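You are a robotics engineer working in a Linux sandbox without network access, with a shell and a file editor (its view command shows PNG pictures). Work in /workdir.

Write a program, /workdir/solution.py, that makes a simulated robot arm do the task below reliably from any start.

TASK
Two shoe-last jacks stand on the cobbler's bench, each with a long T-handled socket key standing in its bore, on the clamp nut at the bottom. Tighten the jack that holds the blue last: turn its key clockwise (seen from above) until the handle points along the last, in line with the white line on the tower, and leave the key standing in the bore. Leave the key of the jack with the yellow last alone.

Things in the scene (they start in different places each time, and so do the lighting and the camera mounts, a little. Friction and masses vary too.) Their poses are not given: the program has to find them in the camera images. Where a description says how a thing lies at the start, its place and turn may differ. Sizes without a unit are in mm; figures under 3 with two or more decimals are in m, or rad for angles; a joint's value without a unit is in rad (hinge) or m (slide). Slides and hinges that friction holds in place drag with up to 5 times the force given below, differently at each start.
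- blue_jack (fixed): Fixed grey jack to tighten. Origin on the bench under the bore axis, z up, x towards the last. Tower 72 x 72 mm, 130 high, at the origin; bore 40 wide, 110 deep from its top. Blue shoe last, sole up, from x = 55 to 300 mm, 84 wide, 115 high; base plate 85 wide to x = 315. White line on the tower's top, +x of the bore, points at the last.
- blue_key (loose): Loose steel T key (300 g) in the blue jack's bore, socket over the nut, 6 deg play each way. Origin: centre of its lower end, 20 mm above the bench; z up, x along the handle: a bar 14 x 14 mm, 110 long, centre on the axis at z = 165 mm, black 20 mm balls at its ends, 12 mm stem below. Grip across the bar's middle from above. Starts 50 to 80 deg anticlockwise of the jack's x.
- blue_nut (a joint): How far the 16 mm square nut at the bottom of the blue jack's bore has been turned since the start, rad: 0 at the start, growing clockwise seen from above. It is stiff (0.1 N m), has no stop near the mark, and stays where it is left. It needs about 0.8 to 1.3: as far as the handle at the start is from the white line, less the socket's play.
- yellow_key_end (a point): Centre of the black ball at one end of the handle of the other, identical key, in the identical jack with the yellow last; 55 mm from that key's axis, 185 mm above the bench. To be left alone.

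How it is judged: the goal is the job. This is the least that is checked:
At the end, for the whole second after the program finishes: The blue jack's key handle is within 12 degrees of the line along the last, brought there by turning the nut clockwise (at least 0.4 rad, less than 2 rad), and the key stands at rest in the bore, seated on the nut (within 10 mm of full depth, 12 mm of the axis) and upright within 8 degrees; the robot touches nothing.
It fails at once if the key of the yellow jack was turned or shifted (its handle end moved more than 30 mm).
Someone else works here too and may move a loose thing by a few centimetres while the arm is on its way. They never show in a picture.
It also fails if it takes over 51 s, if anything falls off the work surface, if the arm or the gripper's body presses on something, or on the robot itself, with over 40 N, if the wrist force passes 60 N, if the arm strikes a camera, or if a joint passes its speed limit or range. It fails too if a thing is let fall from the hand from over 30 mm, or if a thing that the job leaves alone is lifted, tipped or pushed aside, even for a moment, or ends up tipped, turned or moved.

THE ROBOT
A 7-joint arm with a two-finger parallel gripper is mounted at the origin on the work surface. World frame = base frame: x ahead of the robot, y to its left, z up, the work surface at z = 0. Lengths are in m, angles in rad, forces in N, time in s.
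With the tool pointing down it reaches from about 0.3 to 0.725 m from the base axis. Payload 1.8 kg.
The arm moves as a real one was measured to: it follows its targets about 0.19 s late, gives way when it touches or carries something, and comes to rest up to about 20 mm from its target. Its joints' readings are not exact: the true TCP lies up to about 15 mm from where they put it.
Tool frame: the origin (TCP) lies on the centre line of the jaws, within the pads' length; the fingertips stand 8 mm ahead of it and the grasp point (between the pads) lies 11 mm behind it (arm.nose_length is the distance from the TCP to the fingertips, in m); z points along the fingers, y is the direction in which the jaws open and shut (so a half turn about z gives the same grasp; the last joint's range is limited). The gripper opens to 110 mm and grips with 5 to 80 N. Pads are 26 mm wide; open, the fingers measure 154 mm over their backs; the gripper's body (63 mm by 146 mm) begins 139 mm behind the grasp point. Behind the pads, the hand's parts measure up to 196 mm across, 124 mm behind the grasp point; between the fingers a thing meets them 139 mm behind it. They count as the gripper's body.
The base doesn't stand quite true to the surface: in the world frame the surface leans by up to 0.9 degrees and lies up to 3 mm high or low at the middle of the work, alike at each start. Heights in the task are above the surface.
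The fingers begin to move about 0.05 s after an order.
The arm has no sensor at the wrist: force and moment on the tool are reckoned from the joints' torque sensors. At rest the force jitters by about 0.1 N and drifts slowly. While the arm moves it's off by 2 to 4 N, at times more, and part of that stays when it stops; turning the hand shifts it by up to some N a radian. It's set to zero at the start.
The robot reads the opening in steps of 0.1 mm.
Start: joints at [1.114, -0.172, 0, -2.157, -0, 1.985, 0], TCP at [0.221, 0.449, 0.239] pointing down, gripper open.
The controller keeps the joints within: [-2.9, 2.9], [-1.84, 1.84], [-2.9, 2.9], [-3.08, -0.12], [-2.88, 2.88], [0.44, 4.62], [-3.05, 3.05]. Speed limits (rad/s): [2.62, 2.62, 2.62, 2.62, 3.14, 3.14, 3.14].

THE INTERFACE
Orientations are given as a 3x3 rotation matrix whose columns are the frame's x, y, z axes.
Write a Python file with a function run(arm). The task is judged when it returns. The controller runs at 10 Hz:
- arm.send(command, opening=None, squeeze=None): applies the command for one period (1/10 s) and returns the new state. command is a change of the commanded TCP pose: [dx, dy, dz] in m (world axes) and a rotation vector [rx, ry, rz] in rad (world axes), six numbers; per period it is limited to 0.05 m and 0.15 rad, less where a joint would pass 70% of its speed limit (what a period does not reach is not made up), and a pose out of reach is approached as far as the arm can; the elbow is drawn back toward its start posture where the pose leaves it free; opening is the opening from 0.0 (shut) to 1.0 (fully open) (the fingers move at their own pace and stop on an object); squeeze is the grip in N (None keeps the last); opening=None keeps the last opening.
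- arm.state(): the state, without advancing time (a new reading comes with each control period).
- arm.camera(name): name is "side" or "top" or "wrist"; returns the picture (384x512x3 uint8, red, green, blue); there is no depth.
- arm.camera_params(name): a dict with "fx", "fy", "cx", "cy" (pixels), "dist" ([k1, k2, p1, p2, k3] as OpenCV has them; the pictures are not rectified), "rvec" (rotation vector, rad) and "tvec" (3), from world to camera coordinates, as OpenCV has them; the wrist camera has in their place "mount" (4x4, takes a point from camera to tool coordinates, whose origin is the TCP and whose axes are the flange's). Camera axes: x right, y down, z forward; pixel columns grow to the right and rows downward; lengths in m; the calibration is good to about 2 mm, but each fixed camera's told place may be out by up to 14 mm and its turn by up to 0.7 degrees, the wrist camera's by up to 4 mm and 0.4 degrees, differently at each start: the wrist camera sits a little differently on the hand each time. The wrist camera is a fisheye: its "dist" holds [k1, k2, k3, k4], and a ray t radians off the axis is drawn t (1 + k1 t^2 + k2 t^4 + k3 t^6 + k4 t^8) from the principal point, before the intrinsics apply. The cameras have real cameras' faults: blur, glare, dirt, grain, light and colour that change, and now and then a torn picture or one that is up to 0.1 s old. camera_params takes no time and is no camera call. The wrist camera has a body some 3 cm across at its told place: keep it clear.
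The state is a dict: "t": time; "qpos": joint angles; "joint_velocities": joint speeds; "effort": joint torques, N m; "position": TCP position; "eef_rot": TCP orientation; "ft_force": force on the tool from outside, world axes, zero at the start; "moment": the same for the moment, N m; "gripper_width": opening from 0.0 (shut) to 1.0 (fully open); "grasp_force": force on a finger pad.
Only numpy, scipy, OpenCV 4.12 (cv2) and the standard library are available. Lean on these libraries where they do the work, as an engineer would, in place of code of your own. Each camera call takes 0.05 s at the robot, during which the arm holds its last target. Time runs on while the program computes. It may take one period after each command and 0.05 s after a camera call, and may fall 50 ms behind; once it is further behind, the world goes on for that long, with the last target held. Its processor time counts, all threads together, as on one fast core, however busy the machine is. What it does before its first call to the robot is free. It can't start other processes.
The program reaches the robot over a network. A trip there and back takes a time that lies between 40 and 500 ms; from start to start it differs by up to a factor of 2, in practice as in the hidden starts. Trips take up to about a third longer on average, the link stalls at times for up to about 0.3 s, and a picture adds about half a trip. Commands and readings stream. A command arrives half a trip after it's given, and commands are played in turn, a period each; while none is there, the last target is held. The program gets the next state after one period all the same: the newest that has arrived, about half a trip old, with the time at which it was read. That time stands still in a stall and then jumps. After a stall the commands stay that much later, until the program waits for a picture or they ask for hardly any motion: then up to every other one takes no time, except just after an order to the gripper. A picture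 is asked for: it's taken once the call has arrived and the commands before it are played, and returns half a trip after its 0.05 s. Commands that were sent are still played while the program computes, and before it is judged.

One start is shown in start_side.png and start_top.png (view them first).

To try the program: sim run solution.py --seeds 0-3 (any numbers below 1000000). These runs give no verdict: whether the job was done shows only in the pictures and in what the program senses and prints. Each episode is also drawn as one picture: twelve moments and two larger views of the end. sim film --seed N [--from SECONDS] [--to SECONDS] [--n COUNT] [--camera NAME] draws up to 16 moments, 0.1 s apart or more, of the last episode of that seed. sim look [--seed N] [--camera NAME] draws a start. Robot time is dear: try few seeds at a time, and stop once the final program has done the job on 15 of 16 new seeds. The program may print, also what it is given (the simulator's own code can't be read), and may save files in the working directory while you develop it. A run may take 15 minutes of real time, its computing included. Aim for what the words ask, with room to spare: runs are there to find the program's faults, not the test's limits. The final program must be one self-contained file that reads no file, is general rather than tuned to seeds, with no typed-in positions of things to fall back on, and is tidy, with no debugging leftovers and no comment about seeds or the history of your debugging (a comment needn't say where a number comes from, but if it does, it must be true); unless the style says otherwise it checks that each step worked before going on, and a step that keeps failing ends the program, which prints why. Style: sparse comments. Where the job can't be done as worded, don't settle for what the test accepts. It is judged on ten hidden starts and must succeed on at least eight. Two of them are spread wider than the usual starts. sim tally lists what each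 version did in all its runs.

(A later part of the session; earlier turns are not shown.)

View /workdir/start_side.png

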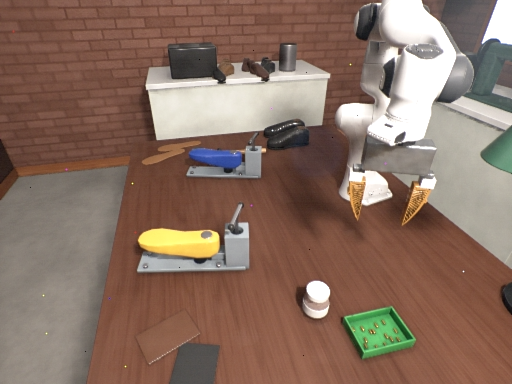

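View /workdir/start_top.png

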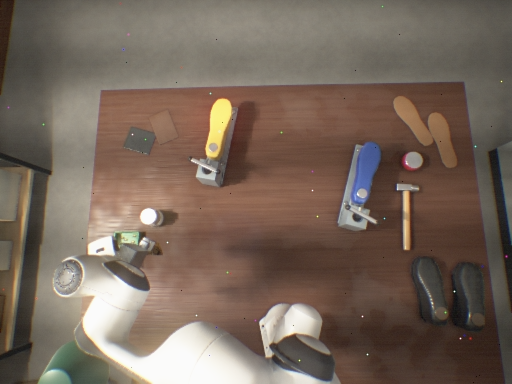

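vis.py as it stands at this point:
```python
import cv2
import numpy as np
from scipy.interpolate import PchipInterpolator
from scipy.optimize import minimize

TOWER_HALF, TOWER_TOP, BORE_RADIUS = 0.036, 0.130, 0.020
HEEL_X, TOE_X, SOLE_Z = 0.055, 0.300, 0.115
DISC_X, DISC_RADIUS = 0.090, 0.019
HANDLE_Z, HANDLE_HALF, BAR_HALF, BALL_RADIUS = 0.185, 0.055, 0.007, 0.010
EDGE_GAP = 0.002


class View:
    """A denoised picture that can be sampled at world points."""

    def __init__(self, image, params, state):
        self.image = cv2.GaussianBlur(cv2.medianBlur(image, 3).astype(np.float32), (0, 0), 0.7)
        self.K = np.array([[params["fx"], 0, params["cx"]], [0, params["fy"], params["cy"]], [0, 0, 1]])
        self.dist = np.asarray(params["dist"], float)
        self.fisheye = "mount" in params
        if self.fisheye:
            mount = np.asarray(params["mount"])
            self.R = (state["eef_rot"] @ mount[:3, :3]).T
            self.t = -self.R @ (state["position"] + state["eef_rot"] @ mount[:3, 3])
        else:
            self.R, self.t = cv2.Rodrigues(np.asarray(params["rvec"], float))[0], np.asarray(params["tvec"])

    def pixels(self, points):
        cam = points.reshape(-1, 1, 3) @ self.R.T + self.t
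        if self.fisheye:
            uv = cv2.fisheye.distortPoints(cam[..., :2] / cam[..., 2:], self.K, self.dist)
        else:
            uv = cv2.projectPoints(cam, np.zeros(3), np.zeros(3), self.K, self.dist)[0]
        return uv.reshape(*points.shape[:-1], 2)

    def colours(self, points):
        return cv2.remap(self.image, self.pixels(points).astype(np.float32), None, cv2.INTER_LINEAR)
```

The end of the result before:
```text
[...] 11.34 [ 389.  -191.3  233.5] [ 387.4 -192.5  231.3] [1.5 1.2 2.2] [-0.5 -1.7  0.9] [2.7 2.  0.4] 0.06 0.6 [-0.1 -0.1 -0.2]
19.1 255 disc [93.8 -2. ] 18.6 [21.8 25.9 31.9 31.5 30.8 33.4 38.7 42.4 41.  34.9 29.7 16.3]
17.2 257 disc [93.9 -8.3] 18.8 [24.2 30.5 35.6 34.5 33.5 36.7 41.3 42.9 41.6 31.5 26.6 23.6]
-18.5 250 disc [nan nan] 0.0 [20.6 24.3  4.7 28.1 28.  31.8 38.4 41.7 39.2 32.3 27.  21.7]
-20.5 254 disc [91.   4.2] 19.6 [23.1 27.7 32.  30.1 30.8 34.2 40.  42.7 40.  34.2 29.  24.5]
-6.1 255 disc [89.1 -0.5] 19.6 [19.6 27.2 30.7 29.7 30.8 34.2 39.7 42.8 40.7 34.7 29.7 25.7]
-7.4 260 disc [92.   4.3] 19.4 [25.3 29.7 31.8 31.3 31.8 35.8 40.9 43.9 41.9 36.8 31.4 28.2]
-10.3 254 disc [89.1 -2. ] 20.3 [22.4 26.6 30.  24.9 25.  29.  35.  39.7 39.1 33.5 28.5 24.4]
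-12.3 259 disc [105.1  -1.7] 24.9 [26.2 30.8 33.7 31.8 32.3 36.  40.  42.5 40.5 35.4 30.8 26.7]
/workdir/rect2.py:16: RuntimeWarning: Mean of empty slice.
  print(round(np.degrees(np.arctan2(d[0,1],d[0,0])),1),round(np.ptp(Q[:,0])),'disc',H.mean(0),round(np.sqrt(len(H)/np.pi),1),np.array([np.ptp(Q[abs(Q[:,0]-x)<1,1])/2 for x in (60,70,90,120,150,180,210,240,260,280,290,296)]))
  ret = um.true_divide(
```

```bash
cd /workdir; cat > vis.py <<'E'
import cv2
import numpy as np
from scipy.interpolate import PchipInterpolator
from scipy.optimize import minimize
from scipy.spatial.transform import Rotation

TOWER_HALF, TOWER_TOP, BORE_RADIUS = 0.036, 0.130, 0.020
HEEL_X, TOE_X, SOLE_Z, OUTLINE_Z = 0.055, 0.300, 0.115, 0.105
DISC_X, DISC_RADIUS = 0.090, 0.0195
LAST_HALF_WIDTH = PchipInterpolator([0.07, 0.09, 0.14, 0.18, 0.21, 0.24, 0.26, 0.28, 0.29],
                                    [0.025, 0.030, 0.028, 0.032, 0.038, 0.041, 0.039, 0.031, 0.024])
HANDLE_Z, HANDLE_HALF, BAR_HALF, BALL_RADIUS = 0.185, 0.055, 0.007, 0.010


class Failure(Exception):
    pass


def wrap(angle, period=2 * np.pi):
    return (angle + period / 2) % period - period / 2


def heading(yaw):
    return np.array([np.cos(yaw), np.sin(yaw), 0.0])


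class View:
    """A denoised picture that can be sampled at world points."""

    def __init__(self, image, params, state):
        self.image = cv2.GaussianBlur(cv2.medianBlur(image, 3).astype(np.float32), (0, 0), 0.7)
        self.K = np.array([[params["fx"], 0, params["cx"]], [0, params["fy"], params["cy"]], [0, 0, 1]])
        self.dist = np.asarray(params["dist"], float)
        self.fisheye = "mount" in params
        if self.fisheye:
            mount = np.asarray(params["mount"])
            self.R = (state["eef_rot"] @ mount[:3, :3]).T
            self.centre = state["position"] + state["eef_rot"] @ mount[:3, 3]
        else:
            self.R = Rotation.from_rotvec(params["rvec"]).as_matrix()
            self.centre = -self.R.T @ params["tvec"]

    def pixels(self, points):
        cam = ((points.reshape(-1, 3) - self.centre) @ self.R.T)[:, None]
        if self.fisheye:
            uv = cv2.fisheye.distortPoints(cam[..., :2] / cam[..., 2:], self.K, self.dist)
        else:
            uv = cv2.projectPoints(cam, np.zeros(3), np.zeros(3), self.K, self.dist)[0]
        return uv.reshape(*points.shape[:-1], 2)

    def colours(self, points):
        return cv2.remap(self.image, self.pixels(points).astype(np.float32), None, cv2.INTER_LINEAR)

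    def pixel_size(self, point):
        return np.linalg.norm(point - self.centre) / self.K[0, 0]


def edge(xy, z):
    """Rows of (point, horizontal normal) along a curve at height z."""
    tangent = np.gradient(xy, axis=0)
    tangent /= np.linalg.norm(tangent, axis=1, keepdims=True)
    n = len(xy)
    return np.c_[xy, np.full(n, z), tangent[:, 1], -tangent[:, 0], np.zeros(n)]


def line(start, end, z, count):
    return edge(np.linspace(start, end, count), z)


def circle(x, radius, z, count):
    a = np.linspace(0, 2 * np.pi, count, endpoint=False)
    normal = np.c_[np.cos(a), np.sin(a), np.zeros(count)]
    return np.c_[[x, 0, z] + radius * normal, normal]


def jack_outline():
    h, along = TOWER_HALF, TOWER_HALF - 0.005
    x = np.linspace(0.15, 0.29, 15)
    parts = [circle(0, BORE_RADIUS, TOWER_TOP, 16), circle(DISC_X, DISC_RADIUS, SOLE_Z, 24),
             line((TOE_X, -0.006), (TOE_X, 0.006), OUTLINE_Z, 3)]
    for side in (-1, 1):
        parts += [line((-along, side * h), (along, side * h), TOWER_TOP, 8),
                  line((side * h, -along), (side * h, along), TOWER_TOP, 8),
                  line((0.024, side * 0.005), (0.033, side * 0.005), TOWER_TOP, 3),
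                  edge(np.c_[x, side * LAST_HALF_WIDTH(x)], OUTLINE_Z)]
    return np.vstack(parts)


def key_outline():
    along = HANDLE_HALF - BALL_RADIUS - 0.003
    parts = []
    for side in (-1, 1):
        parts += [line((-along, side * BAR_HALF), (along, side * BAR_HALF), HANDLE_Z + BAR_HALF / 2, 16),
                  circle(side * HANDLE_HALF, BALL_RADIUS, HANDLE_Z, 16)]
    return np.vstack(parts)


JACK, KEY = jack_outline(), key_outline()


def place(points, poses):
    """Points of a model at each of the poses (x, y, rise, yaw)."""
    c, s = np.cos(poses[:, 3:]), np.sin(poses[:, 3:])
    x, y, z = points.T
    return np.stack([c * x - s * y, s * x + c * y, z + 0 * c], -1) + poses[:, None, :3]


def edge_score(view, outline, poses):
    """Mean colour contrast across the outline, 0 to 1, for each pose."""
    gap = 1.2 * view.pixel_size(poses[0, :3] + outline[0, :3]) * outline[:, 3:]
    inner, outer = (np.log(view.colours(place(outline[:, :3] + g, poses)) + 20) for g in (-gap, gap))
    contrast = np.linalg.norm(inner - outer, axis=-1)
    return (contrast / (contrast + 0.3)).mean(axis=1)


def fit(view, outline, guess, shifts, turns):
    """Best pose of an outline near a guess, and its score."""
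    poses = guess + np.stack(np.meshgrid(shifts, shifts, 0.0, turns), -1).reshape(-1, 4)
    scores = edge_score(view, outline, poses)
    steps = np.diag([0.002, 0.002, 0.004, 0.02])

    def cost(pose):
        return 0.01 * ((pose[2] - guess[2]) / 0.015) ** 2 - edge_score(view, outline, pose[None])[0]

    best = min((minimize(cost, start, method="Nelder-Mead",
                         options=dict(initial_simplex=np.vstack([start, start + steps]), xatol=2e-4, fatol=1e-3))
                for start in poses[np.argsort(scores)[-3:]]), key=lambda result: result.fun)
    return best.x, -best.fun


def blue_last(view, centre, half_size):
    """Middle and axis of the blue patch that is most like the last in size."""
    cell = 0.004
    span = np.arange(-half_size, half_size, cell)
    grid = np.stack(np.meshgrid(centre[0] + span, centre[1] + span, OUTLINE_Z), -1)[:, :, 0]
    red, _, blue = np.moveaxis(view.colours(grid), -1, 0)
    blueness = (blue - red) / (blue + red + 30)
    for threshold in (0.2, 0.15, 0.26, 0.1, 0.33):
        _, labels, stats, _ = cv2.connectedComponentsWithStats((blueness > threshold).astype(np.uint8))
        for label in np.flatnonzero(abs(stats[:, cv2.CC_STAT_AREA] * cell ** 2 - 0.015) < 0.007):
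            points = grid[labels == label][:, :2]
            mean = points.mean(axis=0)
            axis = np.linalg.svd(points - mean, full_matrices=False)[2][0]
            along = (points - mean) @ axis
            if abs(np.ptp(along) - (TOE_X - HEEL_X)) < 0.035:
                return mean + axis * (along.min() + along.max()) / 2, np.arctan2(axis[1], axis[0])
    return None


def find_jack(view, centre, half_size):
    last = blue_last(view, centre, half_size)
    if last is None:
        return None, 0.0
    middle, axis = last
    fits = []
    for yaw in (axis, wrap(axis + np.pi)):
        guess = np.r_[middle - heading(yaw)[:2] * (HEEL_X + TOE_X) / 2, 0.0, yaw]
        fits.append(fit(view, JACK, guess, np.linspace(-0.018, 0.018, 11), np.radians(np.arange(-6, 7, 1.5))))
    print('   dirs',[round(f[1],3) for f in fits])
    return max(fits, key=lambda found: found[1])


def find_key(view, jack):
    return fit(view, KEY, jack, np.linspace(-0.014, 0.014, 11), np.radians(np.arange(-90, 90, 3)))
E
cat > tv.py <<'E'
from vis import *
import pickle,glob,time,sys
np.set_printoptions(precision=1,suppress=True,linewidth=200)
U=np.array([1000,1000,1000,57.296])
def draw(v,im,items,c):
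    S=4; big=cv2.resize(im[...,::-1],None,fx=S,fy=S,interpolation=cv2.INTER_CUBIC)
    for o,p,col in items:
        for u in v.pixels(place(o[:,:3],p[None]))[0]: cv2.circle(big,tuple(np.round((u+.5)*S-.5).astype(int).tolist()),1,col,-1)
    u=(v.pixels(c[None])[0]*S).astype(int)
    return cv2.getRectSubPix(big,(470,470),(float(u[0]),float(u[1])))
if __name__=='__main__':
  rows=[]
  for f in sorted(glob.glob('d/p1*')):
    pics,log=pickle.load(open(f,'rb')); row=[]
    v=View(*pics[0][1:]); t=time.process_time(); j0,s=find_jack(v,(0.6,0),0.6); print('top',j0*U,s,time.process_time()-t)
    row.append(draw(v,pics[0][1],[(JACK,j0,(0,255,0))],j0[:3]+[0.1,0,.13]))
    for i in (1,2,3,4):
        v=View(*pics[i][1:]);t=time.process_time(); j,s=find_jack(v,j0[:2]+heading(j0[3])[:2]*.18,0.2);k,sk=find_key(v,j)
        print(i,j*U,round(s,2),k*U,round(sk,2),(k-j)*U,round(time.process_time()-t,2))
        if i>1: row.append(draw(v,pics[i][1],[(JACK,j,(0,255,0)),(KEY,k,(0,0,255))],j[:3]+[0.02,0,.15]))
    rows.append(np.hstack(row))
  cv2.imwrite('m.png',np.vstack(rows))
E
python3 tv.py
```

View /workdir/m.png

```text
   dirs [np.float64(0.588), np.float64(0.261)]
top [ 396.  -202.4    0.2   20.5] 0.5876587125079057 1.027093201
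   dirs [np.float64(0.526), np.float64(0.296)]
1 [ 413.3 -222.9   12.7   19.8] 0.53 [ 411.2 -222.4   15.    80.7] 0.48 [-2.1  0.4  2.2 60.9] 0.65
   dirs [np.float64(0.522), np.float64(0.291)]
2 [ 413.3 -223.1   12.9   20. ] 0.52 [ 410.8 -223.4   13.6   81.7] 0.5 [-2.6 -0.2  0.7 61.8] 0.6
   dirs [np.float64(0.519), np.float64(0.284)]
3 [ 411.6 -225.1   14.6   19. ] 0.52 [ 408.7 -225.7   15.9   82.6] 0.5 [-2.9 -0.6  1.3 63.6] 0.63
   dirs [np.float64(0.511), np.float64(0.278)]
4 [ 411.8 -225.1   15.1   19.1] 0.51 [ 408.9 -226.2   13.5   82.8] 0.49 [-2.9 -1.1 -1.5 63.6] 0.59
   dirs [np.float64(0.282), np.float64(0.585)]
top [496.5 317.6   3.9 -18.5] 0.5852313869079253 0.838213401
   dirs [np.float64(0.233), np.float64(0.485)]
1 [496.9 317.4  12.3 -19.1] 0.48 [495.2 318.6  10.9  44.5] 0.4 [-1.7  1.1 -1.4 63.6] 0.66
   dirs [np.float64(0.233), np.float64(0.487)]
2 [497.1 317.5  12.1 -19.2] 0.49 [494.8 319.    9.3  44.2] 0.41 [-2.3  1.4 -2.7 63.4] 0.63
   dirs [np.float64(0.241), np.float64(0.469)]
3 [497.9 315.6  13.3 -19.5] 0.47 [495.6 315.4   7.7  44.4] 0.47 [-2.3 -0.2 -5.5 63.8] 0.66
   dirs [np.float64(0.241), np.float64(0.467)]
4 [497.5 315.   13.1 -19.2] 0.47 [495.3 315.3   7.7  44.2] 0.46 [-2.2  0.3 -5.4 63.4] 0.61
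   dirs [np.float64(0.323), np.float64(0.566)]
top [495.4 315.1   1.9  -5.3] 0.5659906597237881 0.8992637689999992
   dirs [np.float64(0.293), np.float64(0.493)]
1 [512.6 319.9  17.2  -5.8] 0.49 [509.7 320.5  16.   46.9] 0.46 [-3.   0.6 -1.2 52.7] 0.63
   dirs [np.float64(0.293), np.float64(0.496)]
2 [512.1 320.3  16.5  -6. ] 0.5 [510.7 321.   17.4  46.4] 0.48 [-1.4  0.7  0.9 52.5] 0.62
   dirs [np.float64(0.307), np.float64(0.485)]
3 [513.1 321.2  17.2  -6.8] 0.48 [511.8 320.7   9.3  46.5] 0.48 [-1.3 -0.5 -8.  53.3] 0.66
   dirs [np.float64(0.316), np.float64(0.484)]
4 [512.2 320.2  16.5  -6.5] 0.48 [511.5 320.8   8.7  46.5] 0.48 [-0.8  0.5 -7.8 53. ] 0.63
   dirs [np.float64(0.282), np.float64(0.572)]
top [ 512.  -271.7   -0.3   -9.7] 0.5724644898513372 0.8795258360000009
   dirs [np.float64(0.302), np.float64(0.562)]
1 [ 529.3 -280.7   16.3  -10.5] 0.56 [ 526.7 -277.6   10.4   53.3] 0.52 [-2.6  3.1 -5.9 63.7] 0.72
   dirs [np.float64(0.308), np.float64(0.563)]
2 [ 529.4 -281.    17.   -10.4] 0.56 [ 516.5 -291.7   13.8   50.8] 0.54 [-13.  -10.6  -3.2  61.2] 0.67
   dirs [np.float64(0.325), np.float64(0.523)]
3 [ 528.4 -275.3   17.4  -11.3] 0.52 [ 525.3 -277.8   -3.4   53.8] 0.55 [ -3.   -2.5 -20.9  65.1] 0.65
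   dirs [np.float64(0.338), np.float64(0.517)]
4 [ 528.1 -275.4   18.2  -11.2] 0.52 [ 527.2 -273.7    3.8   54.3] 0.55 [ -0.9   1.7 -14.4  65.5] 0.66
```

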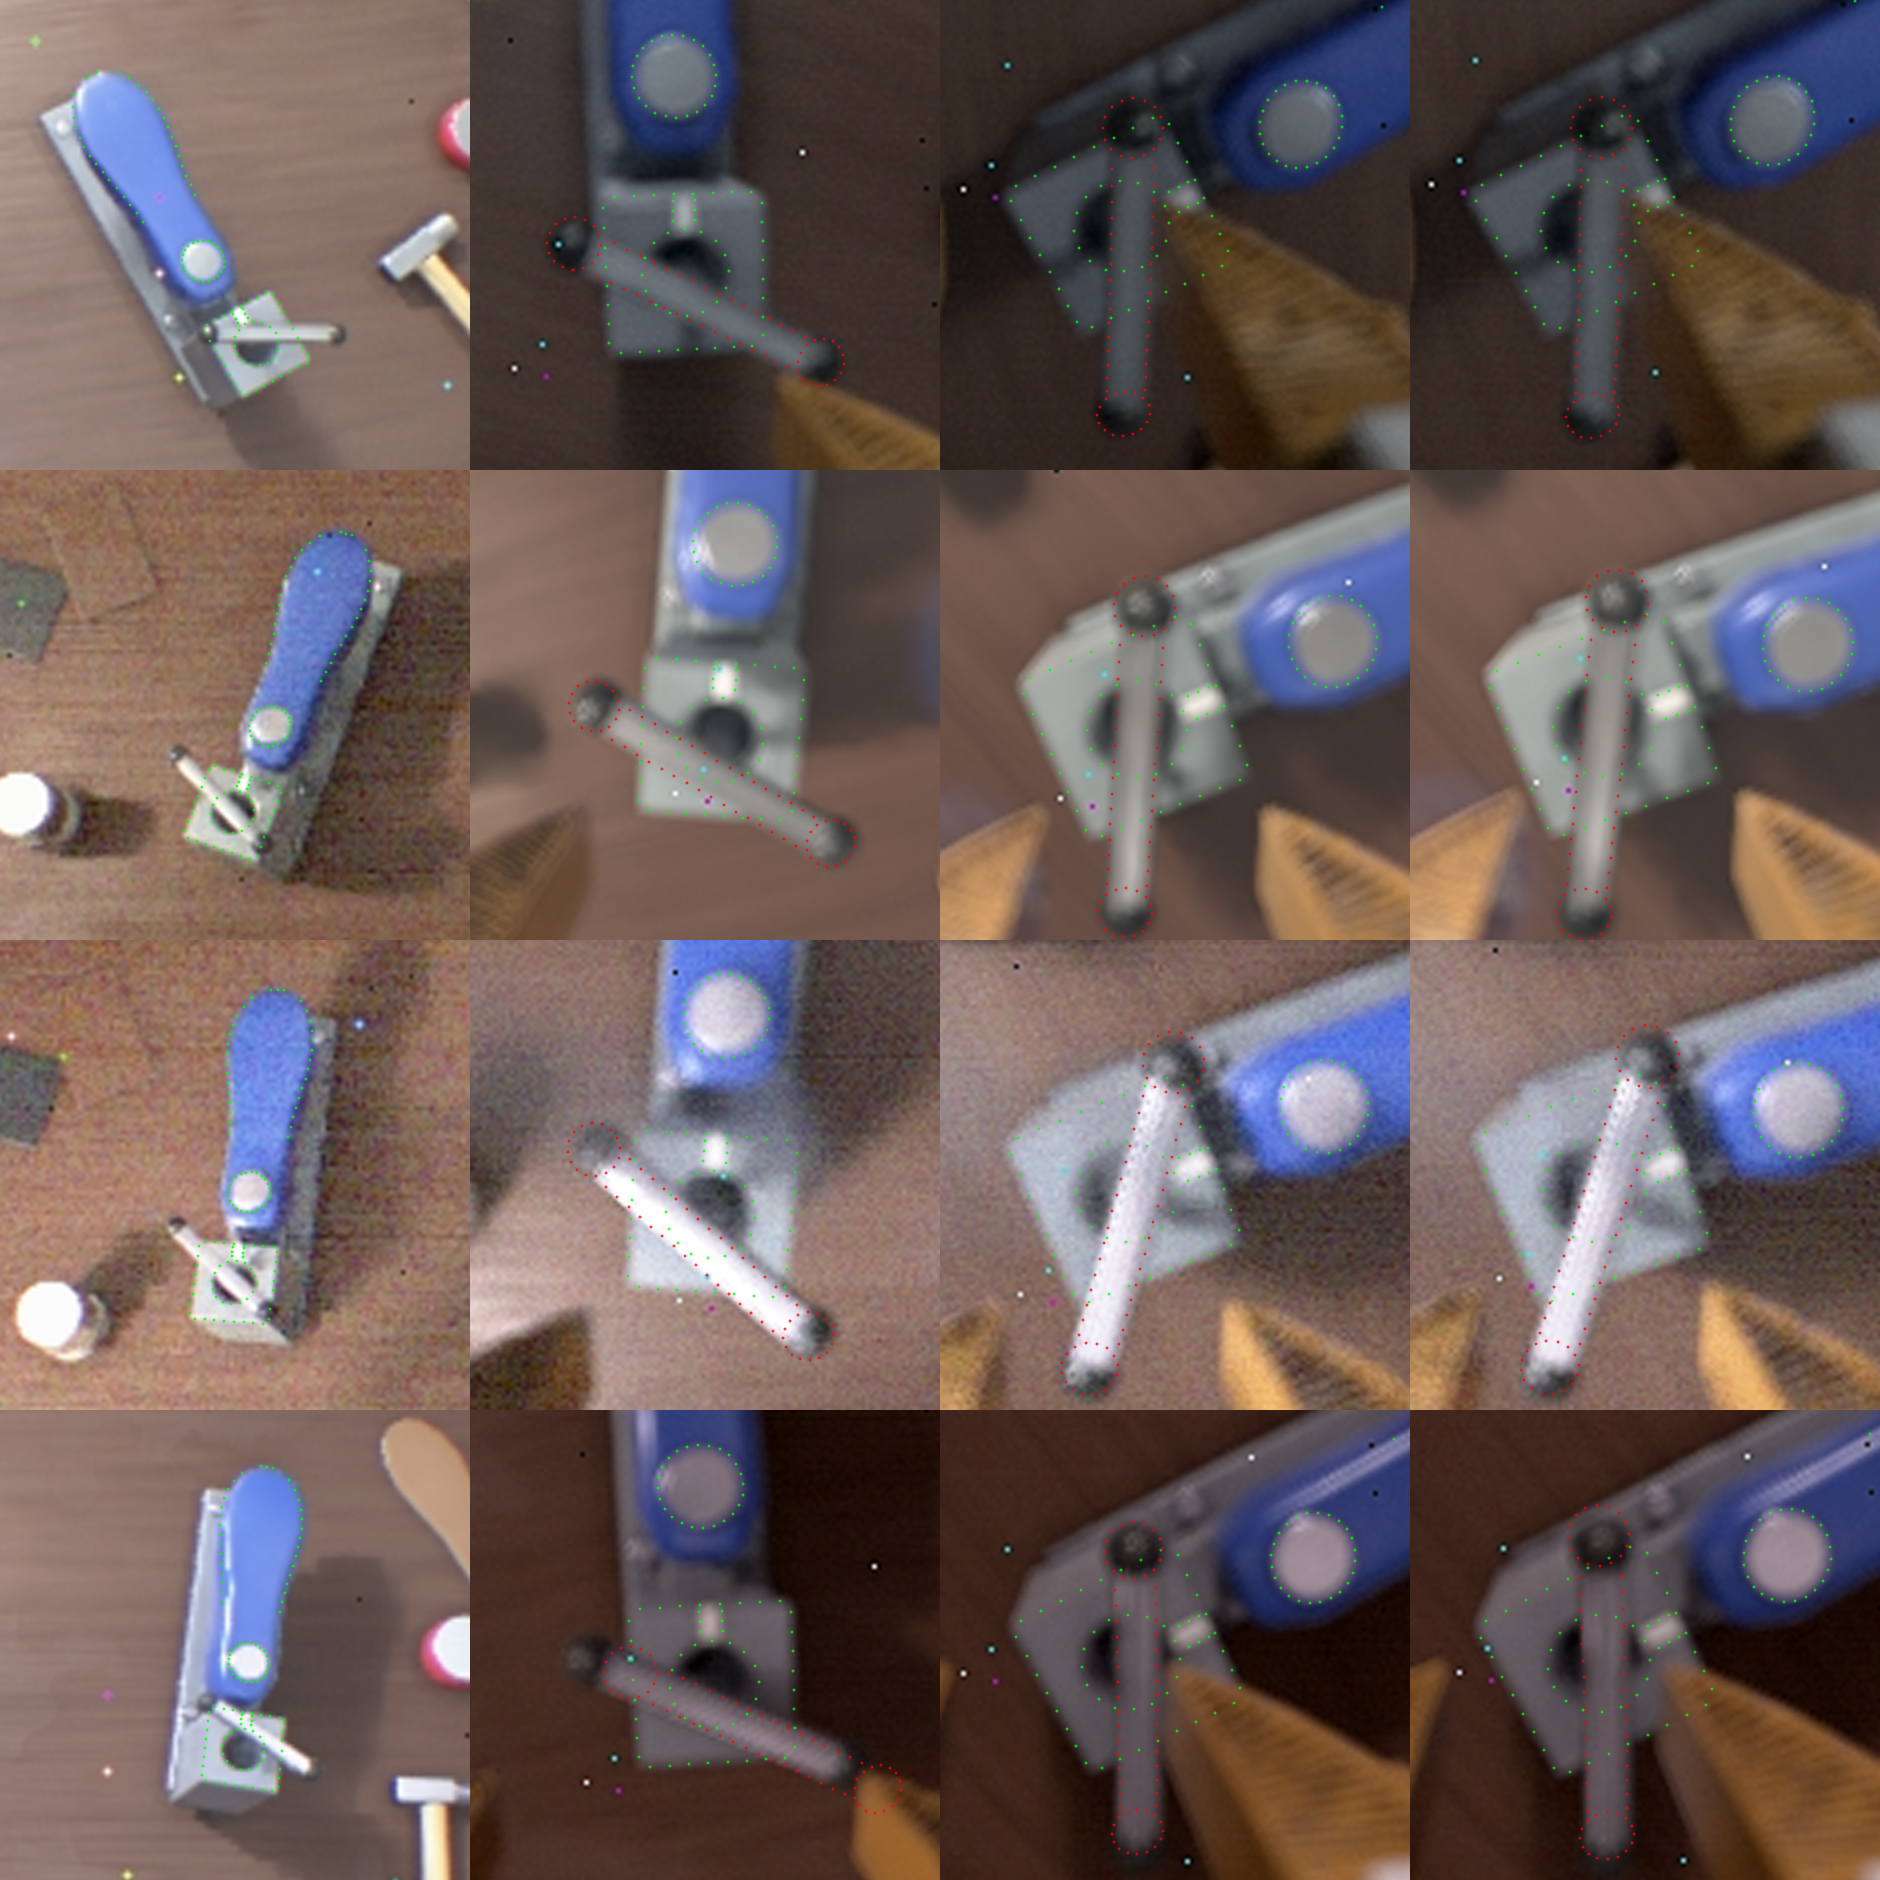

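```bash
cd /workdir; cat > solution.py <<'E'
"""Turn the key of the jack with the blue last clockwise until its handle points along the last.

Poses of things are (x, y, rise, yaw) in the frame of the arm's own readings; rise is the
apparent height of the bench, which takes up the arm's height error.
"""
import cv2
import numpy as np
from scipy.interpolate import PchipInterpolator
from scipy.optimize import minimize
from scipy.spatial.transform import Rotation

TOWER_HALF, TOWER_TOP, BORE_RADIUS = 0.036, 0.130, 0.020
HEEL_X, TOE_X, SOLE_Z, OUTLINE_Z = 0.055, 0.300, 0.115, 0.105
DISC_X, DISC_RADIUS = 0.090, 0.0195
LAST_HALF_WIDTH = PchipInterpolator([0.14, 0.18, 0.21, 0.24, 0.26, 0.28, 0.29],
                                    [0.028, 0.032, 0.038, 0.041, 0.039, 0.031, 0.024])
HANDLE_Z, HANDLE_HALF, BAR_HALF, BALL_RADIUS = 0.185, 0.055, 0.007, 0.010

PERIOD, TIME_LIMIT, ATTEMPT_TIME = 0.1, 51.0, 19.0
TRAVEL_Z, SURVEY_Z, HOVER_Z, GRASP_Z = 0.30, 0.27, 0.235, HANDLE_Z - 0.011
SURVEY_BACK = 0.05
STROKE, APPROACH_WIDTH, SQUEEZE = 0.110, 0.055, 60.0
LAST_JOINT_LIMIT, FORCE_LIMIT = 2.9, 30.0
MIN_JACK_SCORE, MIN_KEY_SCORE = 0.36, 0.30
ANGLE_TOLERANCE, AXIS_TOLERANCE = np.radians(4), 0.010


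class Failure(Exception):
    """The job cannot go on."""


class Setback(Exception):
    """An attempt went wrong, but another may be made."""


def wrap(angle, period=2 * np.pi):
    return (angle + period / 2) % period - period / 2


def heading(yaw):
    return np.array([np.cos(yaw), np.sin(yaw), 0.0])


def pointing_down(yaw):
    return np.column_stack([heading(yaw), heading(yaw - np.pi / 2), [0, 0, -1]])


def above(pose, height):
    return pose[:3] + [0, 0, height]


class View:
    """A denoised picture that can be sampled at world points."""

    def __init__(self, image, params, state):
        self.image = cv2.GaussianBlur(cv2.medianBlur(image, 3).astype(np.float32), (0, 0), 0.7)
        self.K = np.array([[params["fx"], 0, params["cx"]], [0, params["fy"], params["cy"]], [0, 0, 1]])
        self.dist = np.asarray(params["dist"], float)
        self.fisheye = "mount" in params
        if self.fisheye:
            mount = np.asarray(params["mount"])
            self.R = (state["eef_rot"] @ mount[:3, :3]).T
            self.centre = state["position"] + state["eef_rot"] @ mount[:3, 3]
        else:
            self.R = Rotation.from_rotvec(params["rvec"]).as_matrix()
            self.centre = -self.R.T @ params["tvec"]

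    def pixels(self, points):
        cam = ((points.reshape(-1, 3) - self.centre) @ self.R.T)[:, None]
        if self.fisheye:
            uv = cv2.fisheye.distortPoints(cam[..., :2] / cam[..., 2:], self.K, self.dist)
        else:
            uv = cv2.projectPoints(cam, np.zeros(3), np.zeros(3), self.K, self.dist)[0]
        return uv.reshape(*points.shape[:-1], 2)

    def colours(self, points):
        return cv2.remap(self.image, self.pixels(points).astype(np.float32), None, cv2.INTER_LINEAR)

    def pixel_size(self, point):
        return np.linalg.norm(point - self.centre) / self.K[0, 0]


def curve(xy, z):
    """Outline rows (point, horizontal normal) along a curve at height z."""
    tangent = np.gradient(xy, axis=0)
    tangent /= np.linalg.norm(tangent, axis=1, keepdims=True)
    return np.c_[xy, np.full(len(xy), z), tangent[:, 1], -tangent[:, 0], np.zeros(len(xy))]


def line(start, end, z, count):
    return curve(np.linspace(start, end, count), z)


def circle(x, radius, z, count):
    normals = np.array([heading(a) for a in np.linspace(0, 2 * np.pi, count, endpoint=False)])
    return np.c_[[x, 0, z] + radius * normals, normals]


def jack_outline():
    """Bore, heel disc, toe, tower top, white line and the sole's flanks."""
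    along, x = TOWER_HALF - 0.005, np.linspace(0.15, 0.29, 15)
    parts = [circle(0, BORE_RADIUS, TOWER_TOP, 16), circle(DISC_X, DISC_RADIUS, SOLE_Z, 24),
             line((TOE_X, -0.006), (TOE_X, 0.006), OUTLINE_Z, 3)]
    for side in (-1, 1):
        parts += [line((-along, side * TOWER_HALF), (along, side * TOWER_HALF), TOWER_TOP, 8),
                  line((side * TOWER_HALF, -along), (side * TOWER_HALF, along), TOWER_TOP, 8),
                  line((0.024, side * 0.005), (0.033, side * 0.005), TOWER_TOP, 3),
                  curve(np.c_[x, side * LAST_HALF_WIDTH(x)], OUTLINE_Z)]
    return np.vstack(parts)


def key_outline():
    """The bar's long edges and the two balls."""
    along = HANDLE_HALF - BALL_RADIUS - 0.003
    parts = []
    for side in (-1, 1):
        parts += [line((-along, side * BAR_HALF), (along, side * BAR_HALF), HANDLE_Z + BAR_HALF / 2, 16),
                  circle(side * HANDLE_HALF, BALL_RADIUS, HANDLE_Z, 16)]
    return np.vstack(parts)


JACK, KEY = jack_outline(), key_outline()


def place(points, poses):
    c, s = np.cos(poses[:, 3:]), np.sin(poses[:, 3:])
    x, y, z = points.T
    return np.stack(np.broadcast_arrays(c * x - s * y, s * x + c * y, z), -1) + poses[:, None, :3]


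def fit(view, outline, guess, spread, shifts, turns):
    """The pose near a guess with the most colour contrast across the outline, and that score (0 to 1)."""
    gap = 1.2 * view.pixel_size(guess[:3] + outline[0, :3]) * outline[:, 3:]
    sides = np.vstack([outline[:, :3] - gap, outline[:, :3] + gap])
    half_contrast = 0.3 * (view.colours(place(sides, guess[None])).mean() + 20)

    def score(poses):
        inner, outer = np.split(view.colours(place(sides, poses)), 2, axis=1)
        contrast = np.linalg.norm(inner - outer, axis=-1)
        return (contrast / (contrast + half_contrast)).mean(axis=1)

    def cost(poses):
        return 0.01 * (((poses - guess)[:, :3] / spread) ** 2).sum(axis=1) - score(poses)

    grid = guess + np.stack(np.meshgrid(shifts, shifts, 0.0, turns), -1).reshape(-1, 4)
    simplex = np.vstack([np.zeros(4), np.diag([0.002, 0.002, 0.004, 0.02])])
    results = [minimize(lambda pose: cost(pose[None])[0], start, method="Nelder-Mead",
                        options=dict(initial_simplex=start + simplex, xatol=3e-4, fatol=1e-3))
               for start in grid[np.argsort(cost(grid))[:2]]]
    pose = min(results, key=lambda result: result.fun).x
    return pose, score(pose[None])[0]


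def blue_patches(view, centre, half_size):
    """Yields the middle and axis angle of each blue patch of the last's size."""
    cell = 0.005
    span = np.arange(-half_size, half_size, cell)
    grid = np.stack(np.meshgrid(centre[0] + span, centre[1] + span, OUTLINE_Z), -1)[:, :, 0]
    red, _, blue = np.moveaxis(view.colours(grid), -1, 0)
    blueness = (blue - red) / (blue + red + 30)
    for threshold in (0.2, 0.14, 0.27, 0.09, 0.34):
        _, labels, stats, _ = cv2.connectedComponentsWithStats((blueness > threshold).astype(np.uint8))
        for label in np.flatnonzero(abs(stats[:, cv2.CC_STAT_AREA] * cell ** 2 - 0.015) < 0.007):
            points = grid[labels == label][:, :2]
            mean = points.mean(axis=0)
            axis = np.linalg.svd(points - mean, full_matrices=False)[2][0]
            along = (points - mean) @ axis
            if abs(np.ptp(along) - (TOE_X - HEEL_X)) < 0.035:
                yield mean + axis * (along.min() + along.max()) / 2, np.arctan2(axis[1], axis[0])


def find_jack(view):
    """Searches all that lies within the arm's reach for the jack with the blue last."""
    for middle, axis in blue_patches(view, (0.45, 0.0), 0.65):
        fits = [fit(view, JACK, np.r_[middle - heading(yaw)[:2] * (HEEL_X + TOE_X) / 2, 0.0, yaw],
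                    (0.05, 0.05, 0.01), np.linspace(-0.018, 0.018, 7), np.radians(np.arange(-8, 9, 2)))
                for yaw in (axis, wrap(axis + np.pi))]
        jack, score = max(fits, key=lambda found: found[1])
        if score > MIN_JACK_SCORE:
            return jack
    return None


def find_jack_and_key(view, guess, search):
    jack, jack_score = fit(view, JACK, guess, (0.05, 0.05, 0.03), np.arange(-search, search + 0.001, 0.003),
                           np.radians(np.arange(-3, 4, 1.5)))
    key, key_score = fit(view, KEY, jack, (0.005, 0.005, 0.001), np.linspace(-0.009, 0.009, 7),
                         np.radians(np.arange(-90, 90, 3)))
    if jack_score < MIN_JACK_SCORE or key_score < MIN_KEY_SCORE:
        return None
    return jack, key


def turn_needed(jack, key):
    """Clockwise angle from the handle to the last's line; negative when a little past it."""
    return wrap(key[3] - jack[3] - np.pi / 3, np.pi) + np.pi / 3


class Robot:
    def __init__(self, arm):
        self.arm = arm
        self.state = arm.state()
        self.force_zero = None

    @property
    def yaw(self):
        return np.arctan2(self.state["eef_rot"][1, 0], self.state["eef_rot"][0, 0])

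    @property
    def width(self):
        return self.state["gripper_width"] * STROKE

    def guard(self, on):
        self.force_zero = self.state["ft_force"].copy() if on else None

    def step(self, change=np.zeros(6), width=None):
        opening = None if width is None else width / STROKE
        self.state = self.arm.send(change, opening=opening, squeeze=SQUEEZE)
        if self.force_zero is not None:
            force = np.linalg.norm(self.state["ft_force"] - self.force_zero)
            if force > FORCE_LIMIT:
                raise Setback(f"the hand met a force of {force:.0f} N")

    def shift(self, offset, rotation=np.zeros(3), speed=0.25, turn_speed=0.8):
        """Moves the commanded pose smoothly; the speeds are averages."""
        duration = max(np.linalg.norm(offset) / speed, np.linalg.norm(rotation) / turn_speed) + 0.3
        progress = (1 - np.cos(np.linspace(0, np.pi, int(duration / PERIOD) + 2))) / 2
        for share in np.diff(progress):
            self.step(np.r_[offset, rotation] * share)

    def rest(self):
        """Waits out the link's and the arm's lag, until the readings stand still."""
        recent = []
        for count in range(25):
            self.step()
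            if not recent or self.state["t"] > recent[-1]["t"]:
                recent = recent[-2:] + [self.state]
            if count >= 6 and len(recent) == 3:
                first, last = recent[0], recent[-1]
                if (np.linalg.norm(last["position"] - first["position"]) < 0.0008
                        and abs(last["qpos"] - first["qpos"]).max() < 0.005):
                    return

    def move(self, position, yaw, **speeds):
        rotation = Rotation.from_matrix(pointing_down(yaw) @ self.state["eef_rot"].T).as_rotvec()
        self.shift(position - self.state["position"], rotation, **speeds)
        self.rest()

    def trim(self, position, tolerance, tries):
        """Works off the error with which the arm came to rest; returns what is left of it."""
        for _ in range(tries):
            error = position - self.state["position"]
            if np.all(abs(error) < tolerance):
                break
            self.shift(0.7 * error, speed=0.05)
            self.rest()
        return np.linalg.norm(position - self.state["position"])

    def set_width(self, width):
        for between in np.linspace(self.width, width, 6)[1:]:
            self.step(width=between)
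        self.rest()

    def reachable_yaw(self, yaw, turn):
        """Of the two hand angles along a line, the nearer that leaves the last joint room to turn."""
        nearer = self.yaw + wrap(yaw - self.yaw - np.pi / 3, np.pi) + np.pi / 3
        for choice in (nearer, nearer - np.pi, nearer + np.pi):
            joint = self.state["qpos"][6] - (choice - self.yaw)
            if max(abs(joint), abs(joint + turn)) < LAST_JOINT_LIMIT:
                return choice
        raise Failure("the wrist cannot reach the handle's angle")

    def look(self, camera, finder, what, *args):
        for _ in range(4):
            image = self.arm.camera(camera)
            self.state = self.arm.state()
            found = finder(View(image, self.arm.camera_params(camera), self.state), *args)
            if found is not None:
                return found
        raise Failure(f"the {camera} camera does not show {what}")


def survey(robot, jack, search):
    """Looks down on the key with the hand drawn back, so that the fingers hide nothing."""
    robot.move(above(jack, SURVEY_Z) - SURVEY_BACK * heading(jack[3]), jack[3])
    return robot.look("wrist", find_jack_and_key, "the blue jack and its key", jack, search)


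def grasp(robot, jack, key):
    """Grips the middle of the bar; returns the jack as seen on the way."""
    yaw = robot.reachable_yaw(key[3], turn_needed(jack, key))
    robot.move(above(key, HOVER_Z), yaw, speed=0.1)
    jack, key = robot.look("wrist", find_jack_and_key, "the key from close by", jack, 0.006)
    yaw += wrap(key[3] - yaw, np.pi)

    robot.guard(True)
    robot.step(width=APPROACH_WIDTH)
    robot.move(above(key, GRASP_Z), yaw, speed=0.07)
    miss = robot.trim(above(key, GRASP_Z), (0.002, 0.002, 0.004), 3)
    if miss > 0.008:
        raise Setback(f"the hand stopped {miss * 1000:.0f} mm from the handle's middle")
    robot.set_width(0.0)
    if abs(robot.width - 2 * BAR_HALF) > 0.005:
        raise Setback(f"the jaws shut to {robot.width * 1000:.0f} mm, which is not the bar")
    return jack


def turn(robot, jack):
    angle = turn_needed(jack, np.r_[jack[:3], robot.yaw])
    goal = robot.yaw - angle
    for _ in range(3):
        robot.shift(np.zeros(3), [0, 0, wrap(goal - robot.yaw)], turn_speed=0.4)
        robot.rest()
        if abs(wrap(goal - robot.yaw)) < np.radians(1):
            return


def let_go(robot, jack):
    robot.guard(False)
    for _ in range(3):
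        robot.set_width(APPROACH_WIDTH)
        if robot.width > APPROACH_WIDTH - 0.01:
            break
    else:
        raise Failure("the gripper does not open")
    robot.shift([0, 0, above(jack, HOVER_Z)[2] - robot.state["position"][2]], speed=0.1)
    robot.step(width=STROKE)
    robot.rest()


def tighten(robot):
    jack = robot.look("top", find_jack, "the jack with the blue last")
    robot.shift([0, 0, TRAVEL_Z - robot.state["position"][2]])
    robot.rest()
    jack, key = survey(robot, jack + [0, 0, 0.01, 0], 0.036)
    while True:
        angle, off_axis = turn_needed(jack, key), np.linalg.norm((key - jack)[:2])
        status = f"the handle is {np.degrees(angle):.1f} deg from the line, {off_axis * 1000:.1f} mm off the bore's axis"
        if abs(angle) < ANGLE_TOLERANCE and off_axis < AXIS_TOLERANCE:
            return status
        if robot.state["t"] > TIME_LIMIT - ATTEMPT_TIME:
            raise Failure(f"no time for another attempt: {status}")
        print(f"Turning: {status}")
        try:
            jack = grasp(robot, jack, key)
            turn(robot, jack)
        except Setback as setback:
            print(f"Backing off: {setback}")
        let_go(robot, jack)
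        jack, key = survey(robot, jack, 0.009)


def run(arm):
    try:
        print(f"Done: {tighten(Robot(arm))}")
    except Failure as failure:
        print(f"Stopped: {failure}")
E
cat > mk.sh <<'E'
# builds a logging copy of the solution
cp solution.py dbg.py; cat >> dbg.py <<'X'

import pickle
_run=run; _fit=fit
np.set_printoptions(precision=1,suppress=True,linewidth=200)
U=np.array([1000,1000,1000,57.296]); FITS=[]; L=[]; PICS=[]
def fit(view,outline,*a):
    p,s=_fit(view,outline,*a); FITS.append((len(PICS)-1,outline is KEY,p,s)); print('  fit',round(L[-1][1]['t'],1) if L else 0,'key' if outline is KEY else 'jack',p*U,round(float(s),2)); return p,s
class Spy:
    def __init__(s,a): s.a=a
    def __getattr__(s,n): return getattr(s.a,n)
    def send(s,c,**k):
        st=s.a.send(c,**k); L.append((np.array(c),st,k)); return st
    def camera(s,n):
        im=s.a.camera(n); PICS.append((n,im,s.a.camera_params(n),s.a.state())); return im
def run(arm):
    try: _run(Spy(arm))
    finally:
        name='r_%.0f_%.0f'%tuple(FITS[0][2][:2]*1000) if FITS else 'r_none'
        print('  log',name); pickle.dump((PICS,L,FITS),open('/workdir/d/%s.pkl'%name,'wb'))
X
E
cat > tv.py <<'E'
from solution import *
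import solution as S
import pickle,glob,time,sys
np.set_printoptions(precision=1,suppress=True,linewidth=200)
U=np.array([1000,1000,1000,57.296])
_f=S.fit
def f(*a):
    p,s=_f(*a); print('    ',p*U,round(s,2)); return p,s
S.fit=f
for fn in sorted(glob.glob('d/p1*')):
    pics,log=pickle.load(open(fn,'rb'))
    t=time.process_time(); j=find_jack(View(*pics[0][1:])); print('top',time.process_time()-t)
    j=j+[0,0,.01,0]
    for i in (1,2,3,4):
        t=time.process_time(); j,k=find_jack_and_key(View(*pics[i][1:]),j,0.036 if i<3 else 0.006); print(i,(k-j)*U,round(time.process_time()-t,2))
E
python3 tv.py
```

```text
     [ 395.9 -202.2   -0.2   20.5] 0.59
     [ 741.3  -79.3   -0.2 -162.8] 0.26
top 0.2857039200000001
     [ 413.4 -222.6   13.    19.8] 0.54
     [ 411.2 -222.8   13.    81.1] 0.52
1 [-2.1 -0.2  0.  61.3] 0.38
     [ 413.5 -222.7   15.2   19.9] 0.52
     [ 411.4 -223.1   15.3   81.5] 0.53
2 [-2.  -0.4  0.1 61.6] 0.32
     [ 411.2 -224.6   16.8   19. ] 0.52
     [ 408.7 -225.7   16.8   82.8] 0.5
3 [-2.5 -1.1  0.  63.8] 0.17
     [ 410.9 -224.7   17.1   19.1] 0.51
     [ 408.5 -225.5   17.1   82.9] 0.48
4 [-2.4 -0.8 -0.  63.8] 0.16
     [842.9 228.8   1.1 169.2] 0.28
     [497.2 318.5   1.3 -18.7] 0.59
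top 0.3545019140000001
     [497.  317.5  13.2 -19.1] 0.49
     [495.5 318.1  13.2  44.2] 0.4
1 [-1.5  0.7  0.1 63.3] 0.33
     [497.1 317.6  13.3 -19.1] 0.49
     [495.7 318.3  13.3  44.5] 0.4
2 [-1.4  0.8 -0.  63.6] 0.32
     [498.1 316.   15.1 -19.5] 0.46
     [496.4 316.7  15.1  44. ] 0.46
3 [-1.6  0.7 -0.1 63.5] 0.17
     [497.6 315.8  15.6 -19.4] 0.47
     [495.5 315.5  15.5  44.6] 0.45
4 [-2.1 -0.4 -0.1 63.9] 0.16
     [869.2 286.8  -1.  177.4] 0.31
     [495.1 315.    1.7  -5.3] 0.57
top 0.35568096400000027
     [512.5 320.   18.4  -5.9] 0.52
     [510.6 320.4  18.5  46.9] 0.48
1 [-1.9  0.5  0.1 52.8] 0.32
     [512.3 320.3  19.8  -6. ] 0.5
     [511.  320.5  19.7  46.4] 0.49
2 [-1.3  0.3 -0.1 52.4] 0.34
     [512.8 321.9  19.6  -6.7] 0.48
     [510.3 321.4  19.7  46.1] 0.49
3 [-2.5 -0.4  0.1 52.8] 0.16
     [512.  320.6  18.3  -6.3] 0.48
     [510.6 321.3  18.3  46.1] 0.49
4 [-1.4  0.7 -0.  52.4] 0.17
     [ 869.3 -322.9   -0.2  168.4] 0.29
     [ 512.3 -270.2    0.4   -9.7] 0.56
top 0.3435302050000004
     [ 529.5 -280.5   16.1  -10.6] 0.59
     [ 527.2 -279.1   16.3   53.4] 0.51
1 [-2.3  1.4  0.2 64. ] 0.32
     [ 529.7 -280.7   18.3  -10.5] 0.57
     [ 527.5 -280.5   18.3   51.4] 0.51
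2 [-2.2  0.2 -0.1 61.9] 0.35
     [ 528.3 -274.6   18.9  -11.4] 0.53
     [ 525.5 -274.3   18.8   53.8] 0.53
3 [-2.8  0.2 -0.1 65.2] 0.16
     [ 528.1 -275.1   18.8  -11.3] 0.52
     [ 527.4 -272.    18.7   54.8] 0.53
4 [-0.7  3.1 -0.1 66.1] 0.16
```

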